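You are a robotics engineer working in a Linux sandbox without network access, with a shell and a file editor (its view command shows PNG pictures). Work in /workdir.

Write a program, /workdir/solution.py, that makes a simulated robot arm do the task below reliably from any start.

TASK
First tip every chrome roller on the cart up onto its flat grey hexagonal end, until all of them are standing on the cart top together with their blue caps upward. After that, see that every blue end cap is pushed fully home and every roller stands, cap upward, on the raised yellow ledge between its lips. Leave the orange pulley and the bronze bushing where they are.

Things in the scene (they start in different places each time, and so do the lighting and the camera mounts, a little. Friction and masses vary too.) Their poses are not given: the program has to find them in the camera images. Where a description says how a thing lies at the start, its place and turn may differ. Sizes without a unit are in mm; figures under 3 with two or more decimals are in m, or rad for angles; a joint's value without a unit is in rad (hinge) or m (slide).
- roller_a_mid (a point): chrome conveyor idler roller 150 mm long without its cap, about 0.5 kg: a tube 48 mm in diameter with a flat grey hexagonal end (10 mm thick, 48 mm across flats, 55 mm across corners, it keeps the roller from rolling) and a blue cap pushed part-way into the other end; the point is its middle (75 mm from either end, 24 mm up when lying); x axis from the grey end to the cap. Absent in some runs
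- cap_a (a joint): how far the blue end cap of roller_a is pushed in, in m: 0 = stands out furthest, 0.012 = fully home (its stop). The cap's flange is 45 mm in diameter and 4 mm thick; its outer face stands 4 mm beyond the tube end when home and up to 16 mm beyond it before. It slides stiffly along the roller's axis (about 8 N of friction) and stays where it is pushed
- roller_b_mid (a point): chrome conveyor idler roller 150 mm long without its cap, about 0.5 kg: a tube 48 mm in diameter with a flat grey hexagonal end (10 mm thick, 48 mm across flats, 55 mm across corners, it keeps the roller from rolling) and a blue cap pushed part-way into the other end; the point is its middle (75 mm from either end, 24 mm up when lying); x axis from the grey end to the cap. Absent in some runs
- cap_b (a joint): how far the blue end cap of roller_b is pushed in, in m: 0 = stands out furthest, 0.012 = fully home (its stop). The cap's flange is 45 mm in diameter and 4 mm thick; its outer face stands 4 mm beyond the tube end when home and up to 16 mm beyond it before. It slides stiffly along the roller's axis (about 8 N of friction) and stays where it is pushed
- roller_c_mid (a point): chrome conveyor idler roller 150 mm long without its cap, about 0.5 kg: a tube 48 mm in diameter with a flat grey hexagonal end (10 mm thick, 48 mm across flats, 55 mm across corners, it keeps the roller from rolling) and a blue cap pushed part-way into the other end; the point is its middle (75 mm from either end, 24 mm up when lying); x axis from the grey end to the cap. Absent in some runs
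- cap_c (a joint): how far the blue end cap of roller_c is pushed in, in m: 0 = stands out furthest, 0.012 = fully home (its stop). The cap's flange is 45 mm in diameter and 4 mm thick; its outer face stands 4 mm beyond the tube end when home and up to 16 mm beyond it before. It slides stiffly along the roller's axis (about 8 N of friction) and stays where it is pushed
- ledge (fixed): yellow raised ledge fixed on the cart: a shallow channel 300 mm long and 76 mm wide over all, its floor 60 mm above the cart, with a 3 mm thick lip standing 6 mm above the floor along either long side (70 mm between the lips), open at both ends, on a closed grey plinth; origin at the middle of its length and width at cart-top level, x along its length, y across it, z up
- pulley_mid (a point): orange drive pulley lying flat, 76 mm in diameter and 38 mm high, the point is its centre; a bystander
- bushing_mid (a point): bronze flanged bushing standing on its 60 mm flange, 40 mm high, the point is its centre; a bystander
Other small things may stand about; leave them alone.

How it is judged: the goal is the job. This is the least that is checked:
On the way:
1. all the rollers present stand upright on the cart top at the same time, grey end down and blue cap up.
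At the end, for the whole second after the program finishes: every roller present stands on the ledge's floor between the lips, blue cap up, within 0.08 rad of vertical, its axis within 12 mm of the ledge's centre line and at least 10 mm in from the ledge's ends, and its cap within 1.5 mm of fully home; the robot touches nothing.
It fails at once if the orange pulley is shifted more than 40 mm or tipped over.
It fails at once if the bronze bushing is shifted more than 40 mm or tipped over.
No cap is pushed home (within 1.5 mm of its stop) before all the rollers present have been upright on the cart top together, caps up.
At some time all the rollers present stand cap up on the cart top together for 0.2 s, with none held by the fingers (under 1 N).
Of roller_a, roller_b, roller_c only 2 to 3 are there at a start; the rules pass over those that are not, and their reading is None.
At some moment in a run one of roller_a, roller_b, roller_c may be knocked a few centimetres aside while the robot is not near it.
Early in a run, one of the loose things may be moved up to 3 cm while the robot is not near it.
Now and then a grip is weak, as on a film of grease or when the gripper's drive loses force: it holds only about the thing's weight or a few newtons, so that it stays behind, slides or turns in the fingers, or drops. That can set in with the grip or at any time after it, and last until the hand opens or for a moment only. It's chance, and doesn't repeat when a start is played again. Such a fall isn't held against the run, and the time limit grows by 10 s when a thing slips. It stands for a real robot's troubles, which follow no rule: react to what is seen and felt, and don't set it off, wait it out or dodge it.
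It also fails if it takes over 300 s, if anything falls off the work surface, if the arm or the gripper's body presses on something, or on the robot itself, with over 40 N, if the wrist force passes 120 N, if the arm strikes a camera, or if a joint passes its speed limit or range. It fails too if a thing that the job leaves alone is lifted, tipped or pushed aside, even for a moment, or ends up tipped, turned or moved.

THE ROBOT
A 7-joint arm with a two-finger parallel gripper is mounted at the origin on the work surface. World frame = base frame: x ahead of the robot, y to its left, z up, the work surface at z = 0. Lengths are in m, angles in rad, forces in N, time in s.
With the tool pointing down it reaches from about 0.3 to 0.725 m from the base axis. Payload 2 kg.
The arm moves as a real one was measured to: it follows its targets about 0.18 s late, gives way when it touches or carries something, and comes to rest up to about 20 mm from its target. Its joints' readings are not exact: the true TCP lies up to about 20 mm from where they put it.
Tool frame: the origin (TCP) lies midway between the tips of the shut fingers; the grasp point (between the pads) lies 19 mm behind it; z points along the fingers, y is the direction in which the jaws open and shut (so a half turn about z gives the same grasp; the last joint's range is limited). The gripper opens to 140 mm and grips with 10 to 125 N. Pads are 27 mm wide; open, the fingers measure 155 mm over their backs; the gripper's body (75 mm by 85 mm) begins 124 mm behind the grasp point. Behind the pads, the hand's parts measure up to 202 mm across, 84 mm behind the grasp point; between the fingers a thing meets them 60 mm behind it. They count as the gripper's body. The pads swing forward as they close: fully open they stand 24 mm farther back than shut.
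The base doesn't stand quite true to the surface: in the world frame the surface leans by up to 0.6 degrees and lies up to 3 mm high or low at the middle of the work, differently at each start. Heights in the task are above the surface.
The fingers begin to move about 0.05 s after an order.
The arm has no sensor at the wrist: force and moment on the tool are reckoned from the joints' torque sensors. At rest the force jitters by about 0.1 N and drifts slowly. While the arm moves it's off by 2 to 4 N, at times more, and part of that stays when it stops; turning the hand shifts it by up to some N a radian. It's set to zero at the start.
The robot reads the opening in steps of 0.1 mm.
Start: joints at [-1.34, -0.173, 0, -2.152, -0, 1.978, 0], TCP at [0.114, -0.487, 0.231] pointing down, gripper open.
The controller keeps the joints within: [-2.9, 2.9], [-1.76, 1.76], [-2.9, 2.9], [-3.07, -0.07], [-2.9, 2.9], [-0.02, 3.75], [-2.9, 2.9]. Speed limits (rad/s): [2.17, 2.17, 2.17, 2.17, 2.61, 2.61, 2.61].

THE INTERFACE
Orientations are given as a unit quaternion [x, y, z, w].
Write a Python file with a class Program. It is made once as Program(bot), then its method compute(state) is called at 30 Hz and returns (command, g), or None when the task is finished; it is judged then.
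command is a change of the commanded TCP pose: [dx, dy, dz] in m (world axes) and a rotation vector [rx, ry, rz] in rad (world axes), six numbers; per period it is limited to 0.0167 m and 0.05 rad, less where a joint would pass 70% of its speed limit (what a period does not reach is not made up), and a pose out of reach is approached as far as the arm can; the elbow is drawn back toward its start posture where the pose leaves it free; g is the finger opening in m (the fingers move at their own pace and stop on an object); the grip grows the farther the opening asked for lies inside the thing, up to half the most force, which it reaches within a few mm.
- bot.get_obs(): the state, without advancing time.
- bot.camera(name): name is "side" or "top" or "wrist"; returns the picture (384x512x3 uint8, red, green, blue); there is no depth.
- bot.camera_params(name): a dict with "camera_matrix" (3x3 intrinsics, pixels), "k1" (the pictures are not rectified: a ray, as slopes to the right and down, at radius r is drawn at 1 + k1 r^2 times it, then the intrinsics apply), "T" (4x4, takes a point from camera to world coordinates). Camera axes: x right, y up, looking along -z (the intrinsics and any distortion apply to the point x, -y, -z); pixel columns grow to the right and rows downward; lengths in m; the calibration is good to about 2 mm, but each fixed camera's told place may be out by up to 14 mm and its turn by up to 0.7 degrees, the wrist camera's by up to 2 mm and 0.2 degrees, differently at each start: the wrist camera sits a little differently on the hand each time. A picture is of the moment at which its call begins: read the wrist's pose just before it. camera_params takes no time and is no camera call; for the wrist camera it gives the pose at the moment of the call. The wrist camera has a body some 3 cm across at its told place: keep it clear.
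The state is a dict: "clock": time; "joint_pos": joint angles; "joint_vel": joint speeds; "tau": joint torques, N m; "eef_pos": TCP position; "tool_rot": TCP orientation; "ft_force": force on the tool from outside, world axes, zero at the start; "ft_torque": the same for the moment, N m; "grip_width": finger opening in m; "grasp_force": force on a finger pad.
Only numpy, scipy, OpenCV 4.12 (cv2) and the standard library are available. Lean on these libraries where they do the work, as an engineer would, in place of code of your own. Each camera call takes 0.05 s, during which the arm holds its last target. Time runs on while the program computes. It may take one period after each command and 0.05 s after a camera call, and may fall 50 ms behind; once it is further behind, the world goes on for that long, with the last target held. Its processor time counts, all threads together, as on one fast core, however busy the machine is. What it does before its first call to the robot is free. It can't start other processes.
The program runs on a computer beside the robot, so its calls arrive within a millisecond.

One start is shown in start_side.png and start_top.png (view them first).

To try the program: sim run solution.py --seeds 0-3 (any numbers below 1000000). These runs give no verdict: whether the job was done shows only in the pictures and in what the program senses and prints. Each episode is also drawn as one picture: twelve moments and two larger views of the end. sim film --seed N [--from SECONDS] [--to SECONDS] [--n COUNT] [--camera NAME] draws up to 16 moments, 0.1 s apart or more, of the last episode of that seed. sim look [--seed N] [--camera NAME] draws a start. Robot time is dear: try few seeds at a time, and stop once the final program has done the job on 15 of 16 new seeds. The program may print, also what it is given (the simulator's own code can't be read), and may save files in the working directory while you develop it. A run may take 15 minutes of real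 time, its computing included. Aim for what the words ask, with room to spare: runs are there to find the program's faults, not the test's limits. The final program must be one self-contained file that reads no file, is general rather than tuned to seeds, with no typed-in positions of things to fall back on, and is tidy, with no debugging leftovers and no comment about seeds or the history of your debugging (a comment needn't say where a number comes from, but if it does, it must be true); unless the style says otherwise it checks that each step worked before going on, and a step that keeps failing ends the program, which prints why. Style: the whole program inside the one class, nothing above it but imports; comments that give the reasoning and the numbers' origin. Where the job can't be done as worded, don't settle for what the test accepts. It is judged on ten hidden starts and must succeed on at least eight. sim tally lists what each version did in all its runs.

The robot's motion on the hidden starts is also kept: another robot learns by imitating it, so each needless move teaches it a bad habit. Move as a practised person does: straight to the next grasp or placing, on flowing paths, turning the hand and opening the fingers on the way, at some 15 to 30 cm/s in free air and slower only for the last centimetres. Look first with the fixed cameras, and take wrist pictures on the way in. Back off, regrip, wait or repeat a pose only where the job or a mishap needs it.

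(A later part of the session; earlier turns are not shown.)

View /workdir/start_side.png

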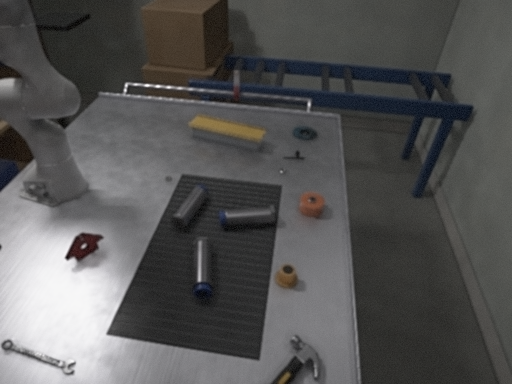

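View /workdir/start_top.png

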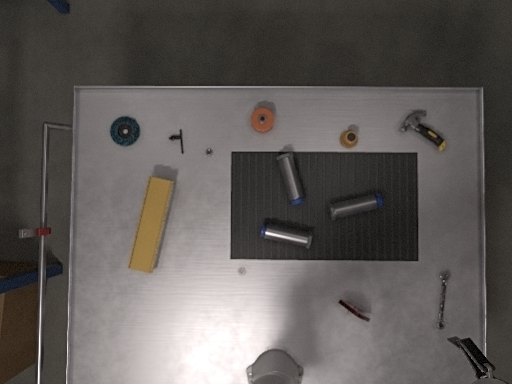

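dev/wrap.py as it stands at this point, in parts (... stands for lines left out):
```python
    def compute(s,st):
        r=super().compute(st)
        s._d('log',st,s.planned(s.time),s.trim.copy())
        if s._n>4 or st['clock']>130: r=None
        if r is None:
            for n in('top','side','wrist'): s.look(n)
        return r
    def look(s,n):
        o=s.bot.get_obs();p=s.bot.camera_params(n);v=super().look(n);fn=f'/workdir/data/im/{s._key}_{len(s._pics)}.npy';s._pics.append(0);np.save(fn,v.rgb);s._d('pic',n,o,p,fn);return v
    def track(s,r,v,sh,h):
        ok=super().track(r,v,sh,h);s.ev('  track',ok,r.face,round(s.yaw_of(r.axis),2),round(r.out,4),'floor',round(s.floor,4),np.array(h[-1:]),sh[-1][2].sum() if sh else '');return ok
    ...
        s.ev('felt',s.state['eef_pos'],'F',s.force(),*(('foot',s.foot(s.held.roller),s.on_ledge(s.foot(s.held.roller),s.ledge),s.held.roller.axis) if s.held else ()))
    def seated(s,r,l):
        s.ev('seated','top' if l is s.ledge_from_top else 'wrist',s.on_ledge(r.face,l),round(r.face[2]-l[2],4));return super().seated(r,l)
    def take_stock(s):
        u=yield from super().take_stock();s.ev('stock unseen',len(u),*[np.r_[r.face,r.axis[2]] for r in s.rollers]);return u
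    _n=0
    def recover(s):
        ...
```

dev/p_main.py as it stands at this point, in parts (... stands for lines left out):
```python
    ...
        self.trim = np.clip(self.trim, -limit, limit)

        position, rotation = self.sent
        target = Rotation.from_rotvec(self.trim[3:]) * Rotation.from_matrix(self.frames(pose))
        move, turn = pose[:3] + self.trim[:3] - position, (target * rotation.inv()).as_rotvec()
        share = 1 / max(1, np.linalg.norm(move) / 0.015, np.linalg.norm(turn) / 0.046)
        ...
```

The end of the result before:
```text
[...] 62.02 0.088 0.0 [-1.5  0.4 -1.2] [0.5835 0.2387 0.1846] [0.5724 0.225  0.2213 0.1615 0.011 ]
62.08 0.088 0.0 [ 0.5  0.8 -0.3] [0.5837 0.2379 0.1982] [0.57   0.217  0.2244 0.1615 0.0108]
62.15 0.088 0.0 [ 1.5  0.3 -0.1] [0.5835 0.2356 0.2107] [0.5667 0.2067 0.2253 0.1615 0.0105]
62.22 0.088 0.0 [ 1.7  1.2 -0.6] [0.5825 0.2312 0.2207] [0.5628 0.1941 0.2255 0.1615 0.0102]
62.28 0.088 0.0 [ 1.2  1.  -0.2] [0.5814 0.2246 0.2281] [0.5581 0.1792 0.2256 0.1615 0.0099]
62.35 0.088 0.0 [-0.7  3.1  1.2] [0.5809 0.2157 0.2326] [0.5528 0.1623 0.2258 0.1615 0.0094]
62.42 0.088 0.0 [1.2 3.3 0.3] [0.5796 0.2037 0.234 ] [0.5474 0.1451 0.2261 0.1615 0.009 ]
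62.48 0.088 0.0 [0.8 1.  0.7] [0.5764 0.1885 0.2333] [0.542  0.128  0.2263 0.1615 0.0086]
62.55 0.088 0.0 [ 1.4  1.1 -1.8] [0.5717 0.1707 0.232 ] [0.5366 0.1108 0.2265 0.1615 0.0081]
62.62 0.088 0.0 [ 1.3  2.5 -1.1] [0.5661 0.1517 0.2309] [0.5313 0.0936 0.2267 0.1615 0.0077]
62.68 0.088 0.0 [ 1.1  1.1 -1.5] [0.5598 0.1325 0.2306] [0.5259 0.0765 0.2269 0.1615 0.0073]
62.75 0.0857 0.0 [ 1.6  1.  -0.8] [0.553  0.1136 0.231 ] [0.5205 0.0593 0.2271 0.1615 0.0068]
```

```bash
cd /workdir; sim film --seed 14 --from 62.1 --to 63.6 --n 16 --camera side;  sim film --seed 13 --from 34.5 --to 54 --n 16 --camera side; python3 - <<'E'
import cv2,numpy as np,glob
out=[]
for fn in (sorted(glob.glob('pics/part_*_14.png'))[-1],sorted(glob.glob('pics/part_*_13.png'))[-1]):
    im=cv2.imread(fn);h,w=im.shape[0]//4,im.shape[1]//4
    T=[cv2.resize(im[r*h+35:r*h+115,c*w+115:c*w+190],None,fx=3,fy=3,interpolation=cv2.INTER_CUBIC) for r in range(4) for c in range(4)]
    out+=[np.hstack(T[:8]),np.hstack(T[8:])]
cv2.imwrite('m2.png',np.vstack(out))
E
```

View /workdir/m2.png

```text
picture: /workdir/pics/part_1_14.png
picture: /workdir/pics/part_2_13.png
```

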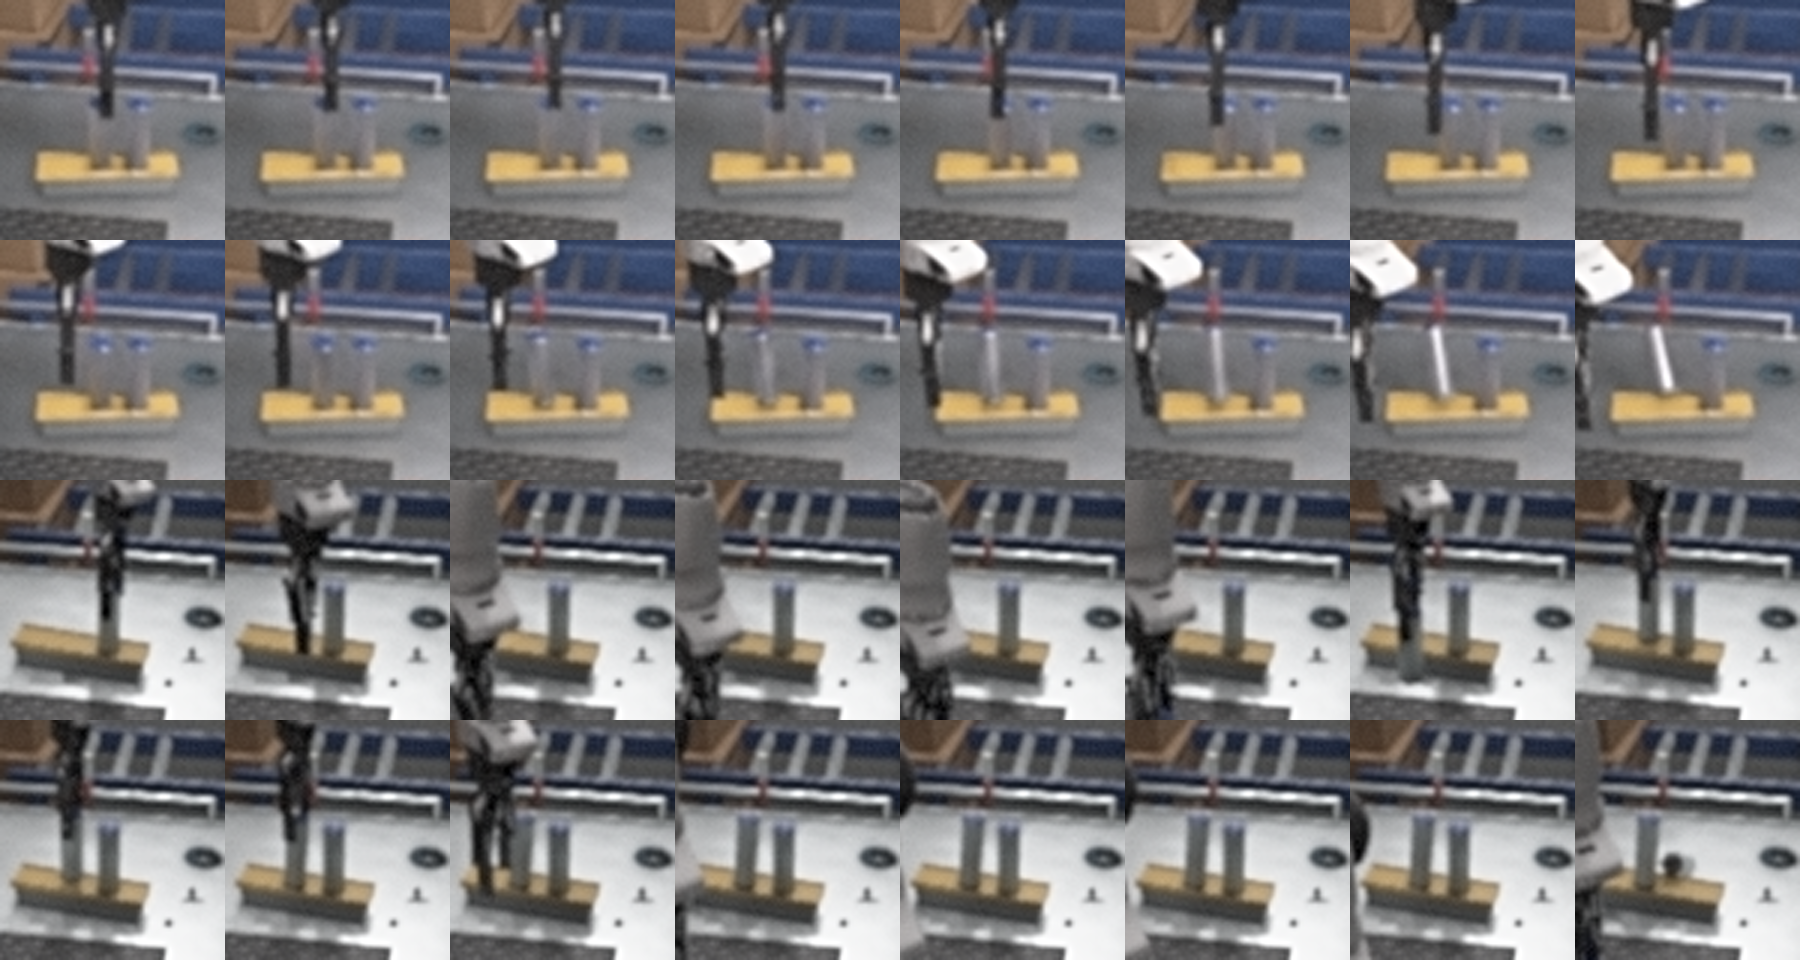

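```bash
cd /workdir; cp data/r13.pkl data/r9013.pkl; cp data/r14.pkl data/r9014.pkl; python3 - <<'E'
import sys;sys.path.insert(0,'dev')
from ed import F
f=F('dev/wrap.py')
f.rep("{s._key}_{len(s._pics)}.npy","{s._key}_{_TAG}_{len(s._pics)}.npy");f.save()
f=F('dev/go.sh');f.rep("sim run",'echo "_TAG=$(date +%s)" >> dev/dbg.py\nsim run');f.save()
f=F()
f.rep("    def height_from_length",'''    def resting(self, ends, yaws):
        """End centres and axes of rollers that reach from given points (x, y) along given yaws.

        One that starts on the ledge lies level there; one that runs into it leans on its lip.
        """
        ways = np.c_[np.cos(yaws), np.sin(yaws)]
        runs = np.arange(0, 0.15, 0.005)
        points = ends[:, None] + runs[:, None] * ways[:, None]
        over = (np.abs(self.on_ledge(points, self.ledge_from_top)) < self.LEDGE_HALF).all(2)
        pitch = np.arctan2(self.LEDGE_LIP, runs[over.argmax(1)]) * (over.any(1) & ~over[:, 0])
        c, s = np.cos(pitch)[:, None], np.sin(pitch)[:, None]
        ends = np.c_[ends, self.LEDGE_FLOOR * over[:, 0]] + self.RADIUS * np.c_[-s * ways, c]
        return ends, np.c_[c * ways, s]

    def find_fallen(self, view, roller):
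        """Find a roller whose cap does not show, by what has changed in the top picture."""
        change = np.log((view.rgb[..., 1] + 10.0) / (self.bare_cart + 10.0)).astype(np.float32)
        change -= np.median(change[::8, ::8])  # the exposure
        for other in self.rollers:
            if other is not roller:
                self.hide(view, self.box(other, 0.028))
        for link in np.linspace([0, 0, 0.4], view.tcp - 0.4 * view.tool[:, 2], 6):  # the arm
            self.hide(view, link + 0.11 * np.array(list(itertools.product((-1, 1), repeat=3))))
        change[view.hidden > 0] = np.nan
        length = 2 * self.HALF + roller.out

        def best(ends, yaws):
            ends, yaws = np.repeat(ends, len(yaws), 0), np.tile(yaws, len(ends))
            starts, axes = self.resting(ends, yaws)
            across = np.cross(axes, view.eye - starts)
            across /= np.linalg.norm(across, axis=1, keepdims=True)
            origin, tip, side = (self.pixels(view, self.slopes(view, starts + step))[:, None, None]
                                 for step in (0, length * axes, self.RADIUS * across))
            along = np.array([-0.09, 0.04, 0.2, 0.4, 0.6, 0.8, 0.96, 1.09])[:, None, None]
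            aside = np.array([-1.2, -0.8, -0.4, 0, 0.4, 0.8, 1.2])[:, None]
            where = (origin + along * (tip - origin) + aside * (side - origin)).astype(np.float32)
            grid = cv2.remap(change, where.reshape(-1, 56, 2), None, cv2.INTER_LINEAR).reshape(-1, 8, 7)

            def strength(values):
                return np.sqrt(np.minimum(np.abs(np.nan_to_num(values)), 0.5))

            # It is changed within, has edges on both sides and at both ends, and unlike a shadow
            # it is shaded across.
            steps = strength(np.diff(grid[:, 1:7])).mean(1)
            score = (strength(grid[:, 1:7, 1:6]).mean((1, 2)) + steps[:, ::5].min(1)
                     + 0.5 * strength(np.diff(grid[..., 2:5], axis=1)[:, ::6]).mean((1, 2))
                     + steps[:, 1:5].mean(1))
            i = score.argmax()
            return score[i], ends[i], yaws[i], starts[i], axes[i]

        pixels = 2 * np.argwhere(np.abs(change[::2, ::2]) > 0.15)[:, ::-1]
        if len(pixels) == 0:
            return False
        points = self.at_height(view, self.undistort(view, pixels), self.RADIUS)[:, :2]
        points = points[np.linalg.norm(points - self.middle(roller)[:2], axis=1) < 0.4]
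        if len(points) == 0:
            return False
        _, end, yaw, _, _ = best(points[::1 + len(points) // 500], np.radians(np.arange(0, 360, 6)))
        near = np.array(list(itertools.product(np.arange(-0.016, 0.017, 0.002), repeat=2)))
        score, _, _, start, axis = best(end + near, yaw + np.radians(np.arange(-8, 9)))
        self.dbg=score
        if score < 1.0:
            return False
        # The cap is at the bluer end or, failing that, at the end far from where its foot was.
        red, green, blue = cv2.split(view.rgb)
        excess = cv2.blur(cv2.subtract(blue, cv2.max(red, green)), (3, 3))
        ends = np.array([start, start + length * axis])
        blueness = [cv2.getRectSubPix(excess, (13, 13), tuple(pixel)).max()
                    for pixel in self.pixels(view, self.slopes(view, ends))]
        self.dbg=score,blueness
        cap = np.argmax(blueness + 40 * np.linalg.norm(ends - self.foot(roller), axis=1))
        # The ledge, seen by both, tells how the top camera's places differ from the arm's.
        roller.face = ends[cap] + (self.ledge - self.ledge_from_top)[:3]
        roller.axis, roller.placed = axis if cap else -axis, False
        return True

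    def height_from_length''')
f.rep("    def distance_to(self",'''    def box(self, roller, radius):
        """Points whose hull holds everything within about `radius` of a roller's axis."""
        ball = np.array([p for p in itertools.product((-1, 0, 1), repeat=3) if any(p)])
        ball = radius * ball / np.linalg.norm(ball, axis=1, keepdims=True)
        return np.vstack([roller.face + ball, self.foot(roller) + ball])

    def distance_to(self''')
f.rep("                self.hide(view, self.box(other, 0.028))","                self.hide(view, self.box(other, 0.03) - shift)")
f.rep("        change = np.log((view","        # The ledge, seen by both, tells how the arm's places differ from the top camera's.\n        shift = (self.ledge - self.ledge_from_top)[:3]\n        change = np.log((view")
f.rep("        # The ledge, seen by both, tells how the top camera's places differ from the arm's.\n        roller.face = ends[cap] + (self.ledge - self.ledge_from_top)[:3]","        roller.face = ends[cap] + shift")
f.rep("                self.clutter = KDTree(self.find_clutter(view))\n",'''                self.clutter = KDTree(self.find_clutter(view))
                for roller in self.rollers:
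                    self.hide(view, self.box(roller, 0.04))
                self.bare_cart = cv2.inpaint(view.rgb[..., 1].copy(), view.hidden, 2, cv2.INPAINT_NS)
''')
f.rep("self.ledge_from_top = self.clutter = None","self.ledge_from_top = self.clutter = self.bare_cart = None")
f.rep("> 5 + blue // 9)","> 4 + blue // 14)")
f.save()
E
cd dev; cat > tfall.py <<'E'
from off import *
import time
I=[]
def mk(x,y,z=.214): return SimpleNamespace(face=np.array([x,y,z]),axis=P.UP,out=.004,pressed=True,placed=True)
for s,t,rs in((9013,65.9,[(.5955,.2443),(.4323,.2667),(.5227,.2661)]),(9013,54.7,[(.5955,.2443),(.5227,.2661)]),(9014,79.8,[(.5774,.2403),(.6538,.2478),(.4925,.2211)]),(9014,69.1,[(.5774,.2403),(.6538,.2478)]),(9014,48.5,[(.5774,.2403),(.6538,.2478)]),(9014,73.2,[(.5774,.2403),(.6538,.2478),(.4925,.2211)])):
    D=load(s);view(D,0,'top');P.rollers=[];P.floor=0;P.survey()
    P.ledge=np.array([.5338,.2576,-.0038,-.12]) if s==9013 else np.array([.592,.24,.004,.17])
    P.rollers=[mk(*r) for r in rs];v=view(D,t,'top');print(s,t,[(r.face,round(r.misfit,4)) for r in P.sightings(v)]);t0=time.process_time()
    r=P.rollers[0];print('   ',P.find_fallen(v,r),P.dbg,r.face,r.axis,time.process_time()-t0)
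    im=cv2.resize(v.rgb[...,::-1],None,fx=3,fy=3,interpolation=2);sh=(P.ledge-P.ledge_from_top)[:3]
    a=(P.pixels(v,P.slopes(v,np.array([r.face,P.foot(r)])-sh))*3+1).astype(int);cv2.arrowedLine(im,a[1],a[0],(0,255,0))
    cv2.drawContours(im,[c*3 for c in cv2.findContours(v.hidden,1,1)[0]],-1,(0,0,255));I.append(im[350:950,300:900])
cv2.imwrite('../m2.png',np.vstack([np.hstack(I[:3]),np.hstack(I[3:])]))
E
OMP_NUM_THREADS=1 python3 tfall.py
```

View /workdir/m2.png

```text
9013 65.9 [(array([0.4286, 0.2798, 0.214 ]), np.float64(0.0007)), (array([0.5174, 0.279 , 0.214 ]), np.float64(0.0028))]
    True (np.float32(1.6676241), [np.uint8(0), np.uint8(0)]) [0.575  0.437  0.0179] [ 0.0158  0.9044 -0.4264] 0.14841670199999996
9013 54.7 [(array([0.518 , 0.2795, 0.214 ]), np.float64(0.0027))]
    True (np.float32(1.6638653), [np.uint8(0), np.uint8(0)]) [0.575  0.437  0.0179] [ 0.0158  0.9044 -0.4264] 0.10087855699999992
9014 79.8 [(array([0.4737, 0.2343, 0.214 ]), np.float64(0.0013)), (array([0.6337, 0.2667, 0.214 ]), np.float64(0.0015)), (array([0.4576, 0.4582, 0.024 ]), np.float64(0.0024))]
    True (np.float32(1.7621231), [np.uint8(1), np.uint8(12)]) [0.4788 0.4428 0.0276] [-0.342   0.9397  0.    ] 0.10462696799999993
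9014 69.1 [(array([0.6337, 0.2666, 0.214 ]), np.float64(0.0015)), (array([0.4571, 0.4582, 0.024 ]), np.float64(0.0019))]
    True (np.float32(1.833489), [np.uint8(11), np.uint8(0)]) [0.4736 0.4167 0.0276] [-0.3907  0.9205 -0.    ] 0.07949443
9014 48.5 [(array([0.6336, 0.2668, 0.214 ]), np.float64(0.0013))]
    True (np.float32(1.2109424), [np.uint8(0), np.uint8(0)]) [0.4569 0.0436 0.0276] [-0.9925  0.1219 -0.    ] 0.07523053699999993
9014 73.2 [(array([0.6335, 0.2666, 0.214 ]), np.float64(0.0014))]
    True (np.float32(1.2372135), [np.uint8(0), np.uint8(0)]) [ 0.4416 -0.1743  0.0276] [-0.515  -0.8572  0.    ] 0.03540650700000003
```

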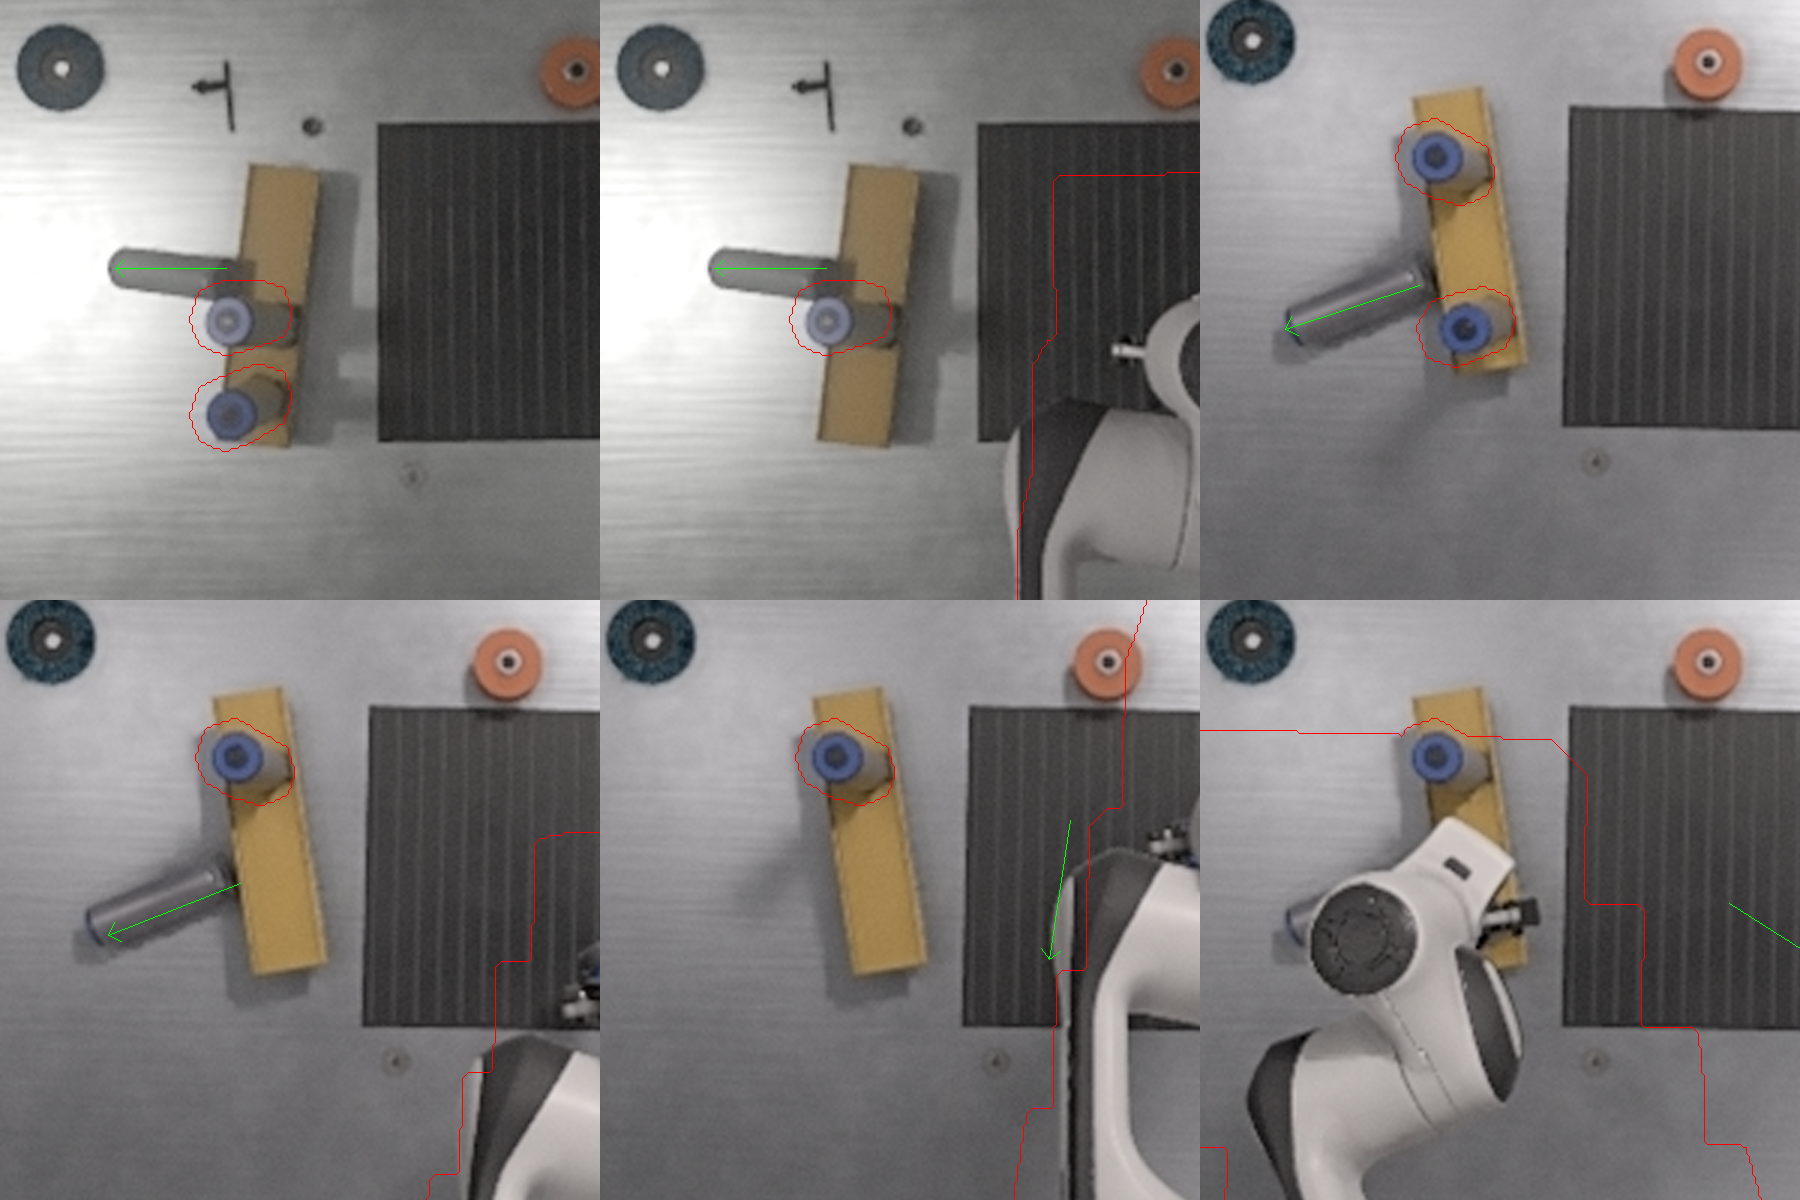

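```bash
cd /workdir; python3 - <<'E'
import sys;sys.path.insert(0,'dev')
from ed import F
f=F()
# --- find_fallen
f.rep("        self.dbg=score\n        if score < 1.0:","        if score < least:")
f.rep("        self.dbg=score,blueness\n","")
f.rep("def find_fallen(self, view, roller):","def find_fallen(self, view, roller, least):")
f.between("        for link in np.linspace([0, 0, 0.4]","        change[view.hidden","")
f.rep("    @staticmethod\n    def slopes",'''    def hide_arm(self, view):
        joints = self.kinematics(view.joints[None])[0][0, :3, 3].T
        limbs = [(joints[0], joints[2], 0.12), (joints[2], joints[4], 0.13),
                 (joints[4], joints[6], 0.11), (joints[6], view.tcp, 0.09)]
        for start, end, radius in limbs:
            self.hide(view, self.capsule(start, end, radius))

    @staticmethod
    def slopes''')
f.rep('''            tcp=np.array(state["eef_pos"]), tool=''','''            joints=np.array(state["joint_pos"]), tcp=np.array(state["eef_pos"]),
            tool=''')
f.between("    def box(self","    def distance_to",'''    @staticmethod
    def capsule(start, end, radius):
        """Points whose hull holds everything within about `radius` of a line."""
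        ball = np.array([p for p in itertools.product((-1, 0, 1), repeat=3) if any(p)])
        ball = radius * ball / np.linalg.norm(ball, axis=1, keepdims=True)
        return np.vstack([start + ball, end + ball])

''')
f.rep("self.box(other, 0.03)","self.capsule(other.face, self.foot(other), 0.032)")
f.rep("self.box(roller, 0.04)","self.capsule(roller.face, self.foot(roller), 0.05)")
f.rep("        return pose, np.concatenate([np.cross","        return chain, np.concatenate([np.cross")
f.rep("TCP poses and Jacobians for rows of joint angles: a Franka Panda with this gripper.","Link poses (the last is the TCP's) and Jacobians of a Franka Panda with this gripper.")
f.rep('''            tool, jacobian = self.kinematics(joints)
''','''            links, jacobian = self.kinematics(joints)
            tool = links[..., -1]
''')
f.rep("out=r.out, pressed=False, placed=False)","out=r.out, pressed=False, placed=False,\n                                origin=self.middle(r), turn=0.0, fetched=False)")
f.between("                        over = np.all(np.abs(self.on_ledge(self.middle","                            roller.misfit",'''                        ends = self.on_ledge(np.array([roller.face, self.foot(roller)]), ledge)
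                        outside = (np.abs(ends) - self.LEDGE_HALF).max(1).min()
                        doubt = 0.06 if view.name == "side" else 0.012
                        if outside < doubt if base else outside > -doubt:
''')
# --- review
f.between("        for attempt in range(3):\n            unseen","            if name == \"side\" and not unseen",'''        for attempt in range(4):
            # With the arm well out of the way, a fainter trace of a roller will do.
            unseen = yield from self.take_stock(("wrist", "top", "side"), 1.45 - 0.1 * attempt)
            lost = [r for r in unseen if any(r is w for w in wanted)]
            if not lost:
                return
            if attempt < 3:
                self.travel(self.lookouts(lost[0])[attempt], np.zeros(3))
                yield from self.finish(0)
        raise self.Mishap("a roller cannot be found")

    def lookouts(self, roller):
        """Poses to search from: out of the top camera's way, above the last place, and the start."""
        bearing = self.yaw_of(roller.face)
        aside = bearing + (0.9 if bearing < -0.3 else -0.9)
        return [*(np.r_[0.5 * np.cos(b), 0.5 * np.sin(b), 0.3, b, 0] for b in (aside, bearing)),
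                self.home]

    def take_stock(self, cameras, least_trace=1.45):
        """Match what the cameras show to the known rollers; give those not seen."""
        unseen = {i for i, r in enumerate(self.rollers) if not (self.held and r is self.held.roller)}
        views, strays = {}, []
        for name in cameras:
''')
f.rep("            found = self.sightings(self.look(name))\n","            views[name] = self.look(name)\n            found = self.sightings(views[name])\n")
f.rep("        return [self.rollers[i] for i in unseen]\n",'''        # One that is missing from a place in plain view may lie with its cap hidden.
        top = views["top"]
        self.hide_arm(top)
        return [roller for roller in (self.rollers[i] for i in unseen)
                if not (self.visible(top, self.slopes(top, roller.face))
                        and self.find_fallen(top, roller, least_trace))]
''')
f.between("        slot = self.free_slot(roller)\n        arrival","        if not shots:\n            raise self.Mishap(\"the wrist camera did not find the ledge",'''        slot = self.free_slot(roller)
        arrival, shots = self.travel(over_slot(), 0.03 * self.UP), []
        for early in (2.7, 2.1, 1.55, 1.2, 0.85, 0.55, 0.25):
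            if arrival - early < self.time - 0.1:
                continue
            yield from self.pause(arrival - early - self.time)
            if early == 1.55:  # a last look at the ledge before the arm hides it from above
                yield from self.take_stock(("top", "side"))
                if abs(self.free_slot(roller, slot) - slot) > 0.012:
                    slot = self.free_slot(roller, slot)
                    self.brake()
                    arrival = self.travel(over_slot(), 0.03 * self.UP)
                continue
            view = self.look("wrist")
            self.watch_grip(view)
            if early < 1.55:
                self.track_ledge(view, shots)
            self.correct(over_slot())
''')
f.rep("yield from self.settle(0.0025)","yield from self.settle(0.004)")
f.rep("self.ledge[2] + 0.09 - self.foot","self.ledge[2] + 0.1 - self.foot")
f.rep('''        yield from self.set_down(self.ledge_point(slot)[2])
        roller.placed = self.seated(roller, self.ledge)
''','''        sway = yield from self.set_down(self.ledge_point(slot)[2])
        roller.placed = self.seated(roller, self.ledge) and sway < 0.009  # on a lip it leans 19 mm
''')
f.between("        roller = self.held.roller\n        roller.axis = self.UP","    def let_go",'''        roller = self.held.roller
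        roller.turn = self.held.turn + self.goal()[3]
        if self.upright(roller):
            roller.face, roller.axis = self.foot(roller) + (2 * self.HALF + roller.out) * self.UP, self.UP
        left_at = roller.face
        yield from self.let_go()
        yield from self.finish(0.5)
        self.track(roller, self.look("wrist"), [], [])
        return np.linalg.norm((roller.face - left_at)[:2])

''')
f.rep("let go, and see how it stands.","let go; give how far its cap sways.")
f.rep("        yield from self.pause(0.6, lambda: self.state[\"grip_width\"] > 0.062)",'''        # Without the load's allowance, and freed from the contact, the hand would sink.
        self.stroke(np.clip(self.state["eef_pos"][2] - self.goal()[2], 0, 0.03) * self.UP, 0.2)
        yield from self.pause(0.6, lambda: self.state["grip_width"] > 0.062)''')
f.rep("along < 0.132 and across < 0.0115","along < 0.134 and across < 0.014")
f.rep("    def seated(self, roller, ledge):\n",'    def seated(self, roller, ledge):\n        """Between the lips a roller is at most 11 mm off centre; 3 mm more is measuring error."""\n')
f.between("    def free_slot","    def crowding",'''    def free_slot(self, roller, wish=None):
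        """Where along the ledge to put a roller: far end first, as the camera looks from the near."""
        if wish is None:
            wish = 0.08 * sum(not r.placed for r in self.rollers) - 0.175
        slots = np.arange(-0.115, 0.116, 0.005)
        points = self.ledge_point(slots)
        costs = np.abs(slots - wish) + 2 * np.maximum(np.hypot(*points.T[:2]) - 0.735, 0)
        for other in self.rollers:
            if other is not roller:
                gaps = self.distance_to(other, points + 0.03 * self.UP) - self.RADIUS
                costs += 4 * np.maximum(0.025 - gaps, 0) + 20 * np.maximum(0.015 - gaps, 0)
        return slots[costs.argmin()]

''')
# --- hexagon
f.between("        turns = np.radians([0, 25","        def above",'''        # Gripped across the hexagon's flats, it has 11 mm to spare on either side instead of 7.5.
        turns = np.radians(np.arange(-90, 91, 6))
        poses = np.array([[*(roller.face - self.DEPTH * self.UP), self.ledge[3] + turn, 0]
                          for turn in turns])
        widths = self.FOOT_RADIUS * np.cos(self.wrap(6 * (poses[:, 3] - roller.turn)) / 6)
        yaw = poses[np.argmin(self.crowding(poses) + np.abs(turns) + 300 * widths), 3]

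''')
f.rep('''        face = (roller.face - self.state["eef_pos"]) @''','''        turn = roller.turn - self.goal()[3] if self.upright(roller) else 0  # it lies on a flat
        face = (roller.face - self.state["eef_pos"]) @''')
f.rep('''out=roller.out,
            width=self.state["grip_width"])''',"out=roller.out, turn=turn)")
f.rep('self.state["grip_width"] < self.held.width - 0.002:','self.state["grip_width"] < 0.0425:')
f.rep('and self.state["grip_width"] < 0.05)','and self.state["grip_width"] < 0.055)')
f.rep('0.043 < self.state["grip_width"] < 0.05:','0.043 < self.state["grip_width"] < 0.055:  # the pads give some 3 mm')
# --- fetch
f.rep('''        _, grasp, stand, roller = min(plans, key=lambda plan: plan[0])
        yaw, tilt, along = grasp
''','''        cost, (yaw, tilt, along), stand, roller = min(plans, key=lambda plan: plan[0])
        # A cap that is already home shows only to a camera on its side.
        awkward = cost > 22 or (roller.pressed and tilt > 0)
        if self.middle(roller)[2] > self.floor + 0.06 or abs(roller.axis[2]) > 0.2 or (
                awkward and not roller.fetched):
            return (yield from self.fetch(roller))
        roller.fetched = False
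''')
f.rep("    def shelve(self):",'''    def fetch(self, roller):
        """Lay a roller that has fallen awkwardly back on the open cart, going by the top camera."""
        options, grasps, _, costs = self.rate_grasps(roller, np.arange(-36, 37, 12))
        slant = np.abs(self.frames(grasps)[..., 2] @ roller.axis)
        grasp = grasps[np.argmin(costs + 2 * np.abs(options[:, 1]) + 50 * (slant > 0.7))]
        self.opening = self.OPEN
        self.travel(grasp, self.way_out(grasp))
        yield from self.settle(0.004)
        yield from self.grip(roller)
        self.stroke(0.07 * self.UP)
        yield from self.finish(0.3)
        spots, spot_costs = self.free_spots(roller, roller.origin)
        level = np.arctan(-self.held.axis[2] / self.held.axis[0])
        i, turn = (a.ravel() for a in np.meshgrid(range(len(spots)), np.arange(-2.4, 2.5, 0.3)))
        ends = np.c_[spots[i], np.full(len(i), self.floor + 0.035), grasp[3] + turn,
                     np.full(len(i), level)]
        times = self.duration(ends - self.goal())
        _, strain = self.rehearse(self.state["joint_pos"], np.linspace(self.goal(), ends, 16), times)
        # Lying crosswise to the arm, it is easiest to tip up.
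        radial = np.cos(self.yaw_of(roller.axis) + turn - self.yaw_of(ends.T)) ** 2
        costs = spot_costs[i] + times + strain + self.crowding(ends) + 4 * radial
        self.travel(ends[costs.argmin()], 0.04 * self.UP)
        yield from self.finish(0.15)
        yield from self.set_down(self.floor)
        roller.axis = np.r_[roller.axis[:2] / np.hypot(*roller.axis[:2]), 0]
        roller.face[2], roller.fetched = self.floor + self.RADIUS, True

    def shelve(self):''')
f.rep('''        if not shots:
            raise self.Mishap("the wrist camera did not find the roller")''','''        if not shots:
            if roller.pressed and not self.upright(roller):  # its cap's end may have been a guess
                roller.face, roller.axis = self.foot(roller), -roller.axis
            raise self.Mishap("the wrist camera did not find the roller's cap")''')
f.between("    def plan_tip","        turns = np.radians(np.arange(-120",'''    @staticmethod
    def moved(poses, way):
        return poses + np.c_[np.broadcast_to(way, (len(poses), 3)), np.zeros((len(poses), 2))]

    @staticmethod
    def path(*legs):
        """Poses along straight legs (from, to, steps)."""
        return np.vstack([np.linspace(a, b, steps + 1)[1:] for a, b, steps in legs])

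    def rate_grasps(self, roller, leans):
        """Grasps leaning so many degrees to the cap: (yaw, tilt, along), poses, joints, costs in s."""
        start = self.planned(self.time)
        yaws = self.yaw_of(roller.axis) + np.pi * np.arange(-2, 3)
        options = np.array([(yaw, sign * lean, along)
                            for yaw, sign in zip(yaws, (1, -1, 1, -1, 1)) if abs(yaw) < 3.8
                            for lean in np.radians(leans) for along in (0, 0.025, -0.02)])
        grasps = np.array([self.lying_grasp(roller, *option) for option in options])
        before = self.moved(grasps, 0.7 * self.way_out(grasps))
        times = self.duration(grasps - start)
        joints, strain = self.rehearse(
            self.state["joint_pos"], self.path((start, before, 14), (before, grasps, 3)), times + 0.5)
        costs = (times + strain + self.crowding(grasps, roller) + self.crowding(before, roller)
                 + 60 * np.abs(options[:, 2]))  # the balance point is best
        return options, grasps, joints, costs

    def plan_tip(self, roller):
        """The cheapest way to stand a roller up: cost, grasp (yaw, tilt, along), end (x, y, yaw)."""
        options, grasps, joints, costs = self.rate_grasps(roller, [12, 20, 28, 36, 44])
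        _, tilts, alongs = options.T
        # Better with the camera on the cap's side, and with the quarter turn shared evenly so
        # that the hand ends well above the cart.
        costs += (5 if roller.pressed else 0.6) * (tilts > 0) - 2 * np.abs(tilts)
        spots, spot_costs = self.free_spots(roller, self.middle(roller))
''')
f.s=f.s.replace("backed_off(","self.moved(").replace("joints[i], path(","joints[i], self.path(")
f.rep('''def standing_spots(self, roller):
        """The few best places near a roller to stand it,''','''def free_spots(self, roller, near):
        """The few best places for a roller near a point,''')
f.rep("spots = self.middle(roller)[:2] + steps","spots = near[:2] + steps")
f.between("        # The tips go 11 mm","        return pose",'''        # The tips go as far past the axis as leaves their corners some 9 mm above the cart.
        depth = 0.016 - 0.007 * abs(tilt) + 0.015 * abs(roller.axis[2])
        pose[:3] = self.middle(roller) + along * roller.axis + depth * self.frames(pose)[:, 2]
''')
# --- routes and control
f.rep('''        for rise, swerve, righting in itertools.product(
                (0, 0.03, 0.06, 0.1, 0.14, 0.19), (0, 0.05, -0.05, 0.11, -0.11),
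                {0, -round((start[4] + goal[4]) / 2, 1)}):
            height = min(start[2], before[2]) + rise
''','''        for rise, swerve, righting, overlap in itertools.product(
                (0, 0.03, 0.07, 0.11, 0.16, 0.23), (0, 0.05, -0.05, 0.11, -0.11),
                {0, -round((start[4] + goal[4]) / 2, 1)}, (self.RAMP, 0.25)):
            height = min(start[2], before[2]) + rise
''')
f.rep("self.duration(np.hypot(across, 2 * bend)))","self.duration(np.hypot(across, 2 * bend)), overlap)")
f.rep("    def chain(self, strokes, change, length):","    def chain(self, strokes, change, length, overlap=RAMP):")
f.rep("end - min(self.RAMP, 0.7 * length))","end - min(overlap, 0.7 * length))")
f.rep("        # A route may rise, and at half way be","        # A route may rise, wait for the hand to come clear, and at half way be")
f.rep("    def correct(self",'''    def brake(self):
        """Drop the strokes under way and run out smoothly."""
        here, ahead = self.planned(self.time), self.planned(self.time + 0.05)
        # The second half of a stroke starts at full speed.
        self.origin, self.strokes = here - 2 * (ahead - here), [(self.time - 0.2, 0.4, 4 * (ahead - here))]

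    def correct(self''')
f.rep("    LAG = 0.18      # s by which the arm follows its target","    LAG = 0.2       # s by which the arm follows its target, as measured from the command")
f.between("        self.trim += 2.8","        position, rotation = self.sent",'''        self.trim += 2.1 * step * error  # a higher gain overshoots with this lag
        self.sag += (0.01 * bool(self.held) - self.sag) * step / 0.12  # 1 cm under a roller

''')
f.rep("Rotation.from_rotvec(trim[3:])","Rotation.from_rotvec(self.trim[3:])")
f.rep("        move, turn = pose[:3] + trim[:3] - position, (target * rotation.inv()).as_rotvec()","        move = pose[:3] + self.trim[:3] + self.sag * self.UP - position\n        turn = (target * rotation.inv()).as_rotvec()")
f.rep("self.trim, self.nudge, self.trimming = np.zeros(6), np.zeros(6), np.ones(6)","self.trim, self.trimming, self.sag = np.zeros(6), np.ones(6), 0.0")
f.save()
f=F('dev/wrap.py')
f.rep("def take_stock(s):\n        u=yield from super().take_stock()","def take_stock(s,*a):\n        u=yield from super().take_stock(*a)")
f.s+='''    def plan_tip(s,r):
        p=super().plan_tip(r);s.ev('plan',*p);return p
    def find_fallen(s,v,r,l):
        ok=super().find_fallen(v,r,l);s.ev('FALLEN',ok,r.face,r.axis);print('%.1f fallen?'%s.state['clock'],ok);return ok
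    def fetch(s,r):
        s.ev('FETCH');print('%.1f fetch'%s.state['clock']);yield from super().fetch(r)
    def lookouts(s,r):
        print('%.1f lookout'%s.state['clock']);return super().lookouts(r)
'''
f.rep("s._n>4 or st['clock']>130","s._n>5 or st['clock']>150")
f.save()
E
time dev/go.sh 13-14;  python3 dev/an.py ep 13 | grep -v -e held -e track -e ledge| head -150
```

```text
seed 13: ran (82.0 s, 0.25 s of it while the program computed)
   {'wrist_N': 25.37, 'joint_speed': 0.6}
    54.3 fallen? True
    57.7 fallen? True
    57.9 fetch
    Done: 3 rollers stand on the ledge with their caps home
seed 14: ran (57.8 s, 0.05 s of it while the program computed)
   {'wrist_N': 22.42, 'joint_speed': 0.6}
    Done: 3 rollers stand on the ledge with their caps home
seed 13 drawn, picture: /workdir/pics/film_26_13.png
seed 14 drawn, picture: /workdir/pics/film_26_14.png
2 run
0.00 plan 6.272875331395315 [1.3963 0.7679 0.    ] [ 0.5076 -0.3515  0.6981]
0.08 plan 7.8627809051431665 [2.2689 0.7679 0.    ] [ 0.4889 -0.0377  0.8727]
0.12 plan 6.946122062748542 [-2.8274  0.7679  0.    ] [ 0.451  -0.2064 -1.7802]
0.15 travel [ 0.5663 -0.3588  0.0164  1.3963  0.7679] T 3.5 zmax 0.229 crowd 0.0 strain 0.8 cpu 0.042
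4.07 grip err [-0.0032 -0.001  -0.004 ] F [4.1012 1.9578 0.1579]
4.37 gripped 0.044711999999999995 64 F [3.7678 1.8159 0.2483]
4.67 travel [ 0.5144 -0.3458  0.0995  0.6981 -0.7957] T 2.0 zmax 0.110 crowd 0.0 strain 0.8 cpu 0.028
6.57 feel err [-0.0047 -0.0133  0.0001] q [-1.    0.39  0.07 -1.92  0.78  2.07 -2.13]
7.53 felt [ 0.5143 -0.3409  0.07  ] F [ 2.3306 -1.0106  0.0022] foot [ 0.5078 -0.3457  0.0023] [ 0.0514 -0.614 ] [-0.0038 -0.0153  0.9999]
8.18 stock unseen 0 [ 0.5078 -0.3457  0.1672  1.    ] [0.4304 0.032  0.024  0.    ] [ 0.4544 -0.2045  0.024   0.    ]
8.18 plan 6.778254358471082 [2.2689 0.7679 0.    ] [ 0.4889 -0.0377  0.8727]
8.22 plan 7.372241725080197 [ 0.3142 -0.6283  0.    ] [ 0.511  -0.2064  1.0123]
8.25 travel [ 0.4936 -0.0434  0.0164  2.2689  0.7679] T 2.9 zmax 0.139 crowd 0.3 strain 1.2 cpu 0.025
11.70 grip err [-0.0027 -0.0005 -0.0036] F [2.4164 1.153  0.1865]
12.00 gripped 0.044988 65 F [ 3.4923  1.1523 -1.1396]
12.30 travel [ 0.4962 -0.029   0.0977  0.8727 -0.8181] T 2.6 zmax 0.107 crowd 0.0 strain 1.1 cpu 0.029
14.95 feel err [ 0.0006 -0.0059 -0.0009] q [-0.17 -0.06 -0.27 -2.56  1.09  2.32 -2.23]
15.78 felt [ 0.4936 -0.0263  0.0754] F [ 2.9583 -0.0784  3.1173] foot [ 0.4868 -0.0345  0.0056] [-0.0063 -0.3075] [-0.0078 -0.0064  0.9999]
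16.43 stock unseen 0 [ 0.5078 -0.3457  0.1672  1.    ] [ 0.4868 -0.0345  0.1671  1.    ] [ 0.4456 -0.2267  0.0339  0.    ]
16.43 plan 4.916227350096092 [ 0.2967 -0.7679  0.    ] [ 0.5327 -0.2001  0.9948]
16.47 travel [ 0.5397 -0.198   0.0262  0.2967 -0.7679] T 3.6 zmax 0.358 crowd 0.0 strain 1.1 cpu 0.043
20.47 grip err [-0.0026  0.0012 -0.0036] F [ 2.7346 -0.8279 -0.0188]
20.77 gripped 0.044573999999999996 64 F [ 1.4752 -3.2201 -0.2796]
21.07 travel [ 0.5281 -0.2071  0.095   0.9948  0.8049] T 2.1 zmax 0.130 crowd 0.0 strain 2.2 cpu 0.028
23.37 feel err [0.0062 0.0123 0.014 ] q [-0.03  0.51  0.02 -1.67 -0.61  1.71 -0.78]
24.23 felt [ 0.5307 -0.2077  0.0747] F [ 2.9314  1.9264 -0.8156] foot [ 0.5312 -0.2013  0.0046] [ 0.0576 -0.4678] [0.0082 0.0045 1.    ]
24.92 stock unseen 0 [ 0.5078 -0.3457  0.1672  1.    ] [ 0.4868 -0.0345  0.1671  1.    ] [ 0.5296 -0.199   0.167   1.    ]
24.92 travel [ 0.4868 -0.0345  0.1821  0.3     0.    ] T 1.7 zmax 0.212 crowd 0.0 strain 0.5 cpu 0.041
26.98 feel err [-0.     -0.004  -0.0006] q [ 0.06 -0.13 -0.13 -2.24 -0.04  2.1  -0.35]
27.95 felt [ 0.4954 -0.0345  0.1606] F [-1.0331 -0.2641 20.5842]
29.68 grip err [-0.0051  0.0005  0.0001] F [ 4.4995 -1.4852 -1.1127]
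29.98 gripped 0.045677999999999996 64 F [ 1.9587 -0.4034  2.8656]
30.52 travel [ 0.5901  0.2613  0.1845 -0.1189  0.0041] T 2.1 zmax 0.214 crowd 0.7 strain 0.9 cpu 0.028
31.23 stock unseen 0 [ 0.5078 -0.3457  0.1672  1.    ] [ 0.5372 -0.0126  0.2637  0.9994] [ 0.5296 -0.199   0.167   1.    ]
33.13 feel err [ 0.0014  0.0028 -0.004 ] q [ 0.32  0.3   0.08 -1.65 -0.01  1.93  0.53]
33.70 felt [0.5884 0.2418 0.1779] F [-1.5273 -1.9805 14.2511] foot [0.5943 0.2432 0.0618] [ 0.0631 -0.002 ] [ 0.001  -0.0015  1.    ]
34.13 seated wrist [ 0.0613 -0.003 ] 0.2129
34.35 stock unseen 0 [ 0.5078 -0.3457  0.1672  1.    ] [0.5924 0.2425 0.216  1.    ] [ 0.5296 -0.199   0.167   1.    ]
34.35 travel [ 0.5296 -0.199   0.182  -0.5568  0.    ] T 2.4 zmax 0.259 crowd 0.0 strain 0.4 cpu 0.024
37.23 feel err [-0.0033 -0.0022 -0.0001] q [-0.14  0.06 -0.24 -2.    0.01  2.06  0.19]
38.60 felt [ 0.5328 -0.2057  0.1606] F [-2.3903  0.8827 20.2427]
40.20 grip err [-0.0033  0.0022  0.0039] F [ 2.669  -0.0593  0.4478]
40.50 gripped 0.045677999999999996 64 F [ 1.8525 -1.5711  2.0982]
41.07 travel [ 0.5154  0.2562  0.1872 -0.1379  0.0131] T 2.4 zmax 0.217 crowd 0.7 strain 0.4 cpu 0.024
41.97 seated top [ 0.0623 -0.0038] 0.214
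42.05 stock unseen 0 [ 0.5078 -0.3457  0.1672  1.    ] [0.5933 0.2415 0.216  1.    ] [ 0.5401 -0.0771  0.257   0.9999]
44.08 feel err [-0.0023 -0.0026  0.0007] q [ 0.21  0.09  0.25 -1.95 -0.01  2.01  0.59]
44.82 felt [0.5207 0.2578 0.1774] F [ 0.2496 -1.49    2.7766] foot [0.5254 0.2594 0.0622] [-0.0088  0.0038] [-0.0025 -0.0019  1.    ]
45.25 seated wrist [-0.0098  0.0025] 0.2157
45.55 stock unseen 0 [ 0.5078 -0.3457  0.1672  1.    ] [0.5933 0.2415 0.216  1.    ] [0.5242 0.2582 0.2176 1.    ]
45.55 travel [ 0.5078 -0.3457  0.1822  0.1817  0.    ] T 2.9 zmax 0.260 crowd 0.0 strain 0.6 cpu 0.023
48.72 feel err [ 0.0016 -0.0026  0.0039] q [-0.32  0.24 -0.3  -1.75  0.07  1.97 -0.8 ]
50.08 felt [ 0.52   -0.3447  0.1607] F [-2.1794  0.1763 20.4893]
51.75 grip err [-0.0024  0.0033  0.0007] F [ 3.609   0.7924 -1.2629]
52.05 gripped 0.045677999999999996 63 F [ 3.4587 -0.6503 -2.9714]
52.62 travel [ 0.4391  0.267   0.1867 -0.1324  0.0016] T 2.9 zmax 0.216 crowd 0.7 strain 0.7 cpu 0.024
54.10 seated top [-0.0073  0.0032] 0.214
54.27 FALLEN True [0.6363 0.4822 0.0259] [0.0175 0.9998 0.    ]
54.27 stock unseen 0 [ 0.479  -0.0487  0.2628  0.9993] [0.6363 0.4822 0.0259 0.    ] [0.5268 0.2586 0.2176 1.    ]
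56.39 feel err [-0.0015 -0.0024 -0.0017] q [ 0.15 -0.11  0.38 -2.19  0.05  2.07  0.64]
56.99 felt [0.4397 0.2704 0.1787] F [ 1.8178 -0.5138  2.7711] foot [0.4444 0.272  0.0616] [-0.091   0.0039] [-0.0034 -0.0028  1.    ]
57.42 seated wrist [-0.093   0.0037] 0.2179
57.56 seated top [-0.0065  0.0026] 0.214
57.73 FALLEN True [0.6409 0.4841 0.0212] [0.0523 0.9986 0.    ]
57.73 stock unseen 0 [0.4424 0.2721 0.2152 1.    ] [0.6409 0.4841 0.0212 0.    ] [0.5281 0.2599 0.2176 1.    ]
57.73 plan 54.53068586230078 [ 1.5184  0.2094 -0.02  ] [ 0.5768  0.4052 -0.576 ]
57.87 FETCH
57.87 travel [ 0.6368  0.4052  0.0052 -1.6232 -0.    ] T 2.3 zmax 0.257 crowd 0.1 strain 1.0 cpu 0.024
60.27 grip err [ 0.0015 -0.0036  0.003 ] F [ 1.4119  0.4624 -0.749 ]
60.57 gripped 0.046092 61 F [ 0.3564  0.9827 -0.3089]
61.00 travel [ 0.4889 -0.0377  0.041  -1.6232 -0.0103] T 2.6 zmax 0.105 crowd 0.2 strain 0.7 cpu 0.029
63.43 feel err [-0.004   0.0033  0.0317] q [ 0.1   0.   -0.17 -2.39 -0.    2.37  1.58]
64.53 felt [ 0.4869 -0.0387  0.0052] F [-2.4305  2.6662 11.6296] foot [ 0.483  -0.1122  0.0188] [-0.0035 -0.3722] [ 0.0542  0.9985 -0.0057]
64.97 plan 5.2090944982186125 [-1.693  -0.4887  0.    ] [ 0.4868 -0.0508 -1.3439]
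65.05 travel [ 0.4861 -0.0567  0.0189 -1.693  -0.4887] T 2.4 zmax 0.199 crowd 0.0 strain 0.6 cpu 0.041
67.72 grip err [-0.0009 -0.0006  0.0058] F [2.4138 2.0188 0.0647]
68.02 gripped 0.044298 64 F [ 1.2652  1.6892 -0.2782]
68.32 travel [ 0.4846 -0.0413  0.0996 -1.3439  1.0811] T 1.9 zmax 0.107 crowd 0.0 strain 1.3 cpu 0.050
70.33 feel err [-0.0061 -0.0042 -0.003 ] q [-0.4   0.55 -0.18 -1.78  0.71  1.5   0.51]
71.40 felt [ 0.4839 -0.0453  0.0657] F [ 2.4325 -2.3676 -0.5606] foot [ 0.4862 -0.0463 -0.0038] [-0.0087 -0.3065] [-0.0019 -0.0285  0.9996]
71.97 seated top [-0.093   0.0046] 0.214
71.97 seated top [-0.0072  0.003 ] 0.214
72.05 stock unseen 0 [0.4425 0.273  0.2152 1.    ] [ 0.4927 -0.0458  0.1508  1.    ] [0.5274 0.2604 0.2176 1.    ]
72.05 travel [ 0.4927 -0.0458  0.1068  0.1856  0.    ] T 2.6 zmax 0.199 crowd 0.0 strain 0.8 cpu 0.038
74.95 grip err [-0.0047  0.001   0.0019] F [ 2.1411 -2.4431 -0.7001]
75.25 gripped 0.045815999999999996 63 F [ 3.2253 -2.2359 -1.4155]
75.78 travel [ 0.5985  0.2453  0.1743 -0.1285 -0.0053] T 2.1 zmax 0.234 crowd 0.7 strain 0.8 cpu 0.027
76.42 seated top [-0.0929  0.0049] 0.214
76.42 seated top [-0.0074  0.003 ] 0.214
76.50 stock unseen 0 [0.4426 0.2733 0.2152 1.    ] [ 0.5046 -0.0295  0.2858  0.9999] [0.5272 0.2604 0.2176 1.    ]
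78.67 feel err [-0.0007 -0.0029  0.0016] q [ 0.21  0.3   0.21 -1.66 -0.08  1.96  0.56]
79.30 felt [0.6073 0.2431 0.1787] F [-0.6048 -2.1756  4.6594] foot [0.6131 0.2436 0.0632] [ 0.073 -0.001] [-0.0094  0.0096  0.9999]
79.73 seated wrist [ 0.0713 -0.0095] 0.2189
79.87 seated top [-0.0947  0.0035] 0.214
79.95 stock unseen 0 [0.4474 0.2699 0.2152 1.    ] [0.6103 0.2353 0.2166 1.    ] [0.5272 0.2604 0.2176 1.    ]

real	2m10.515s
user	0m0.059s
sys	0m0.018s
```

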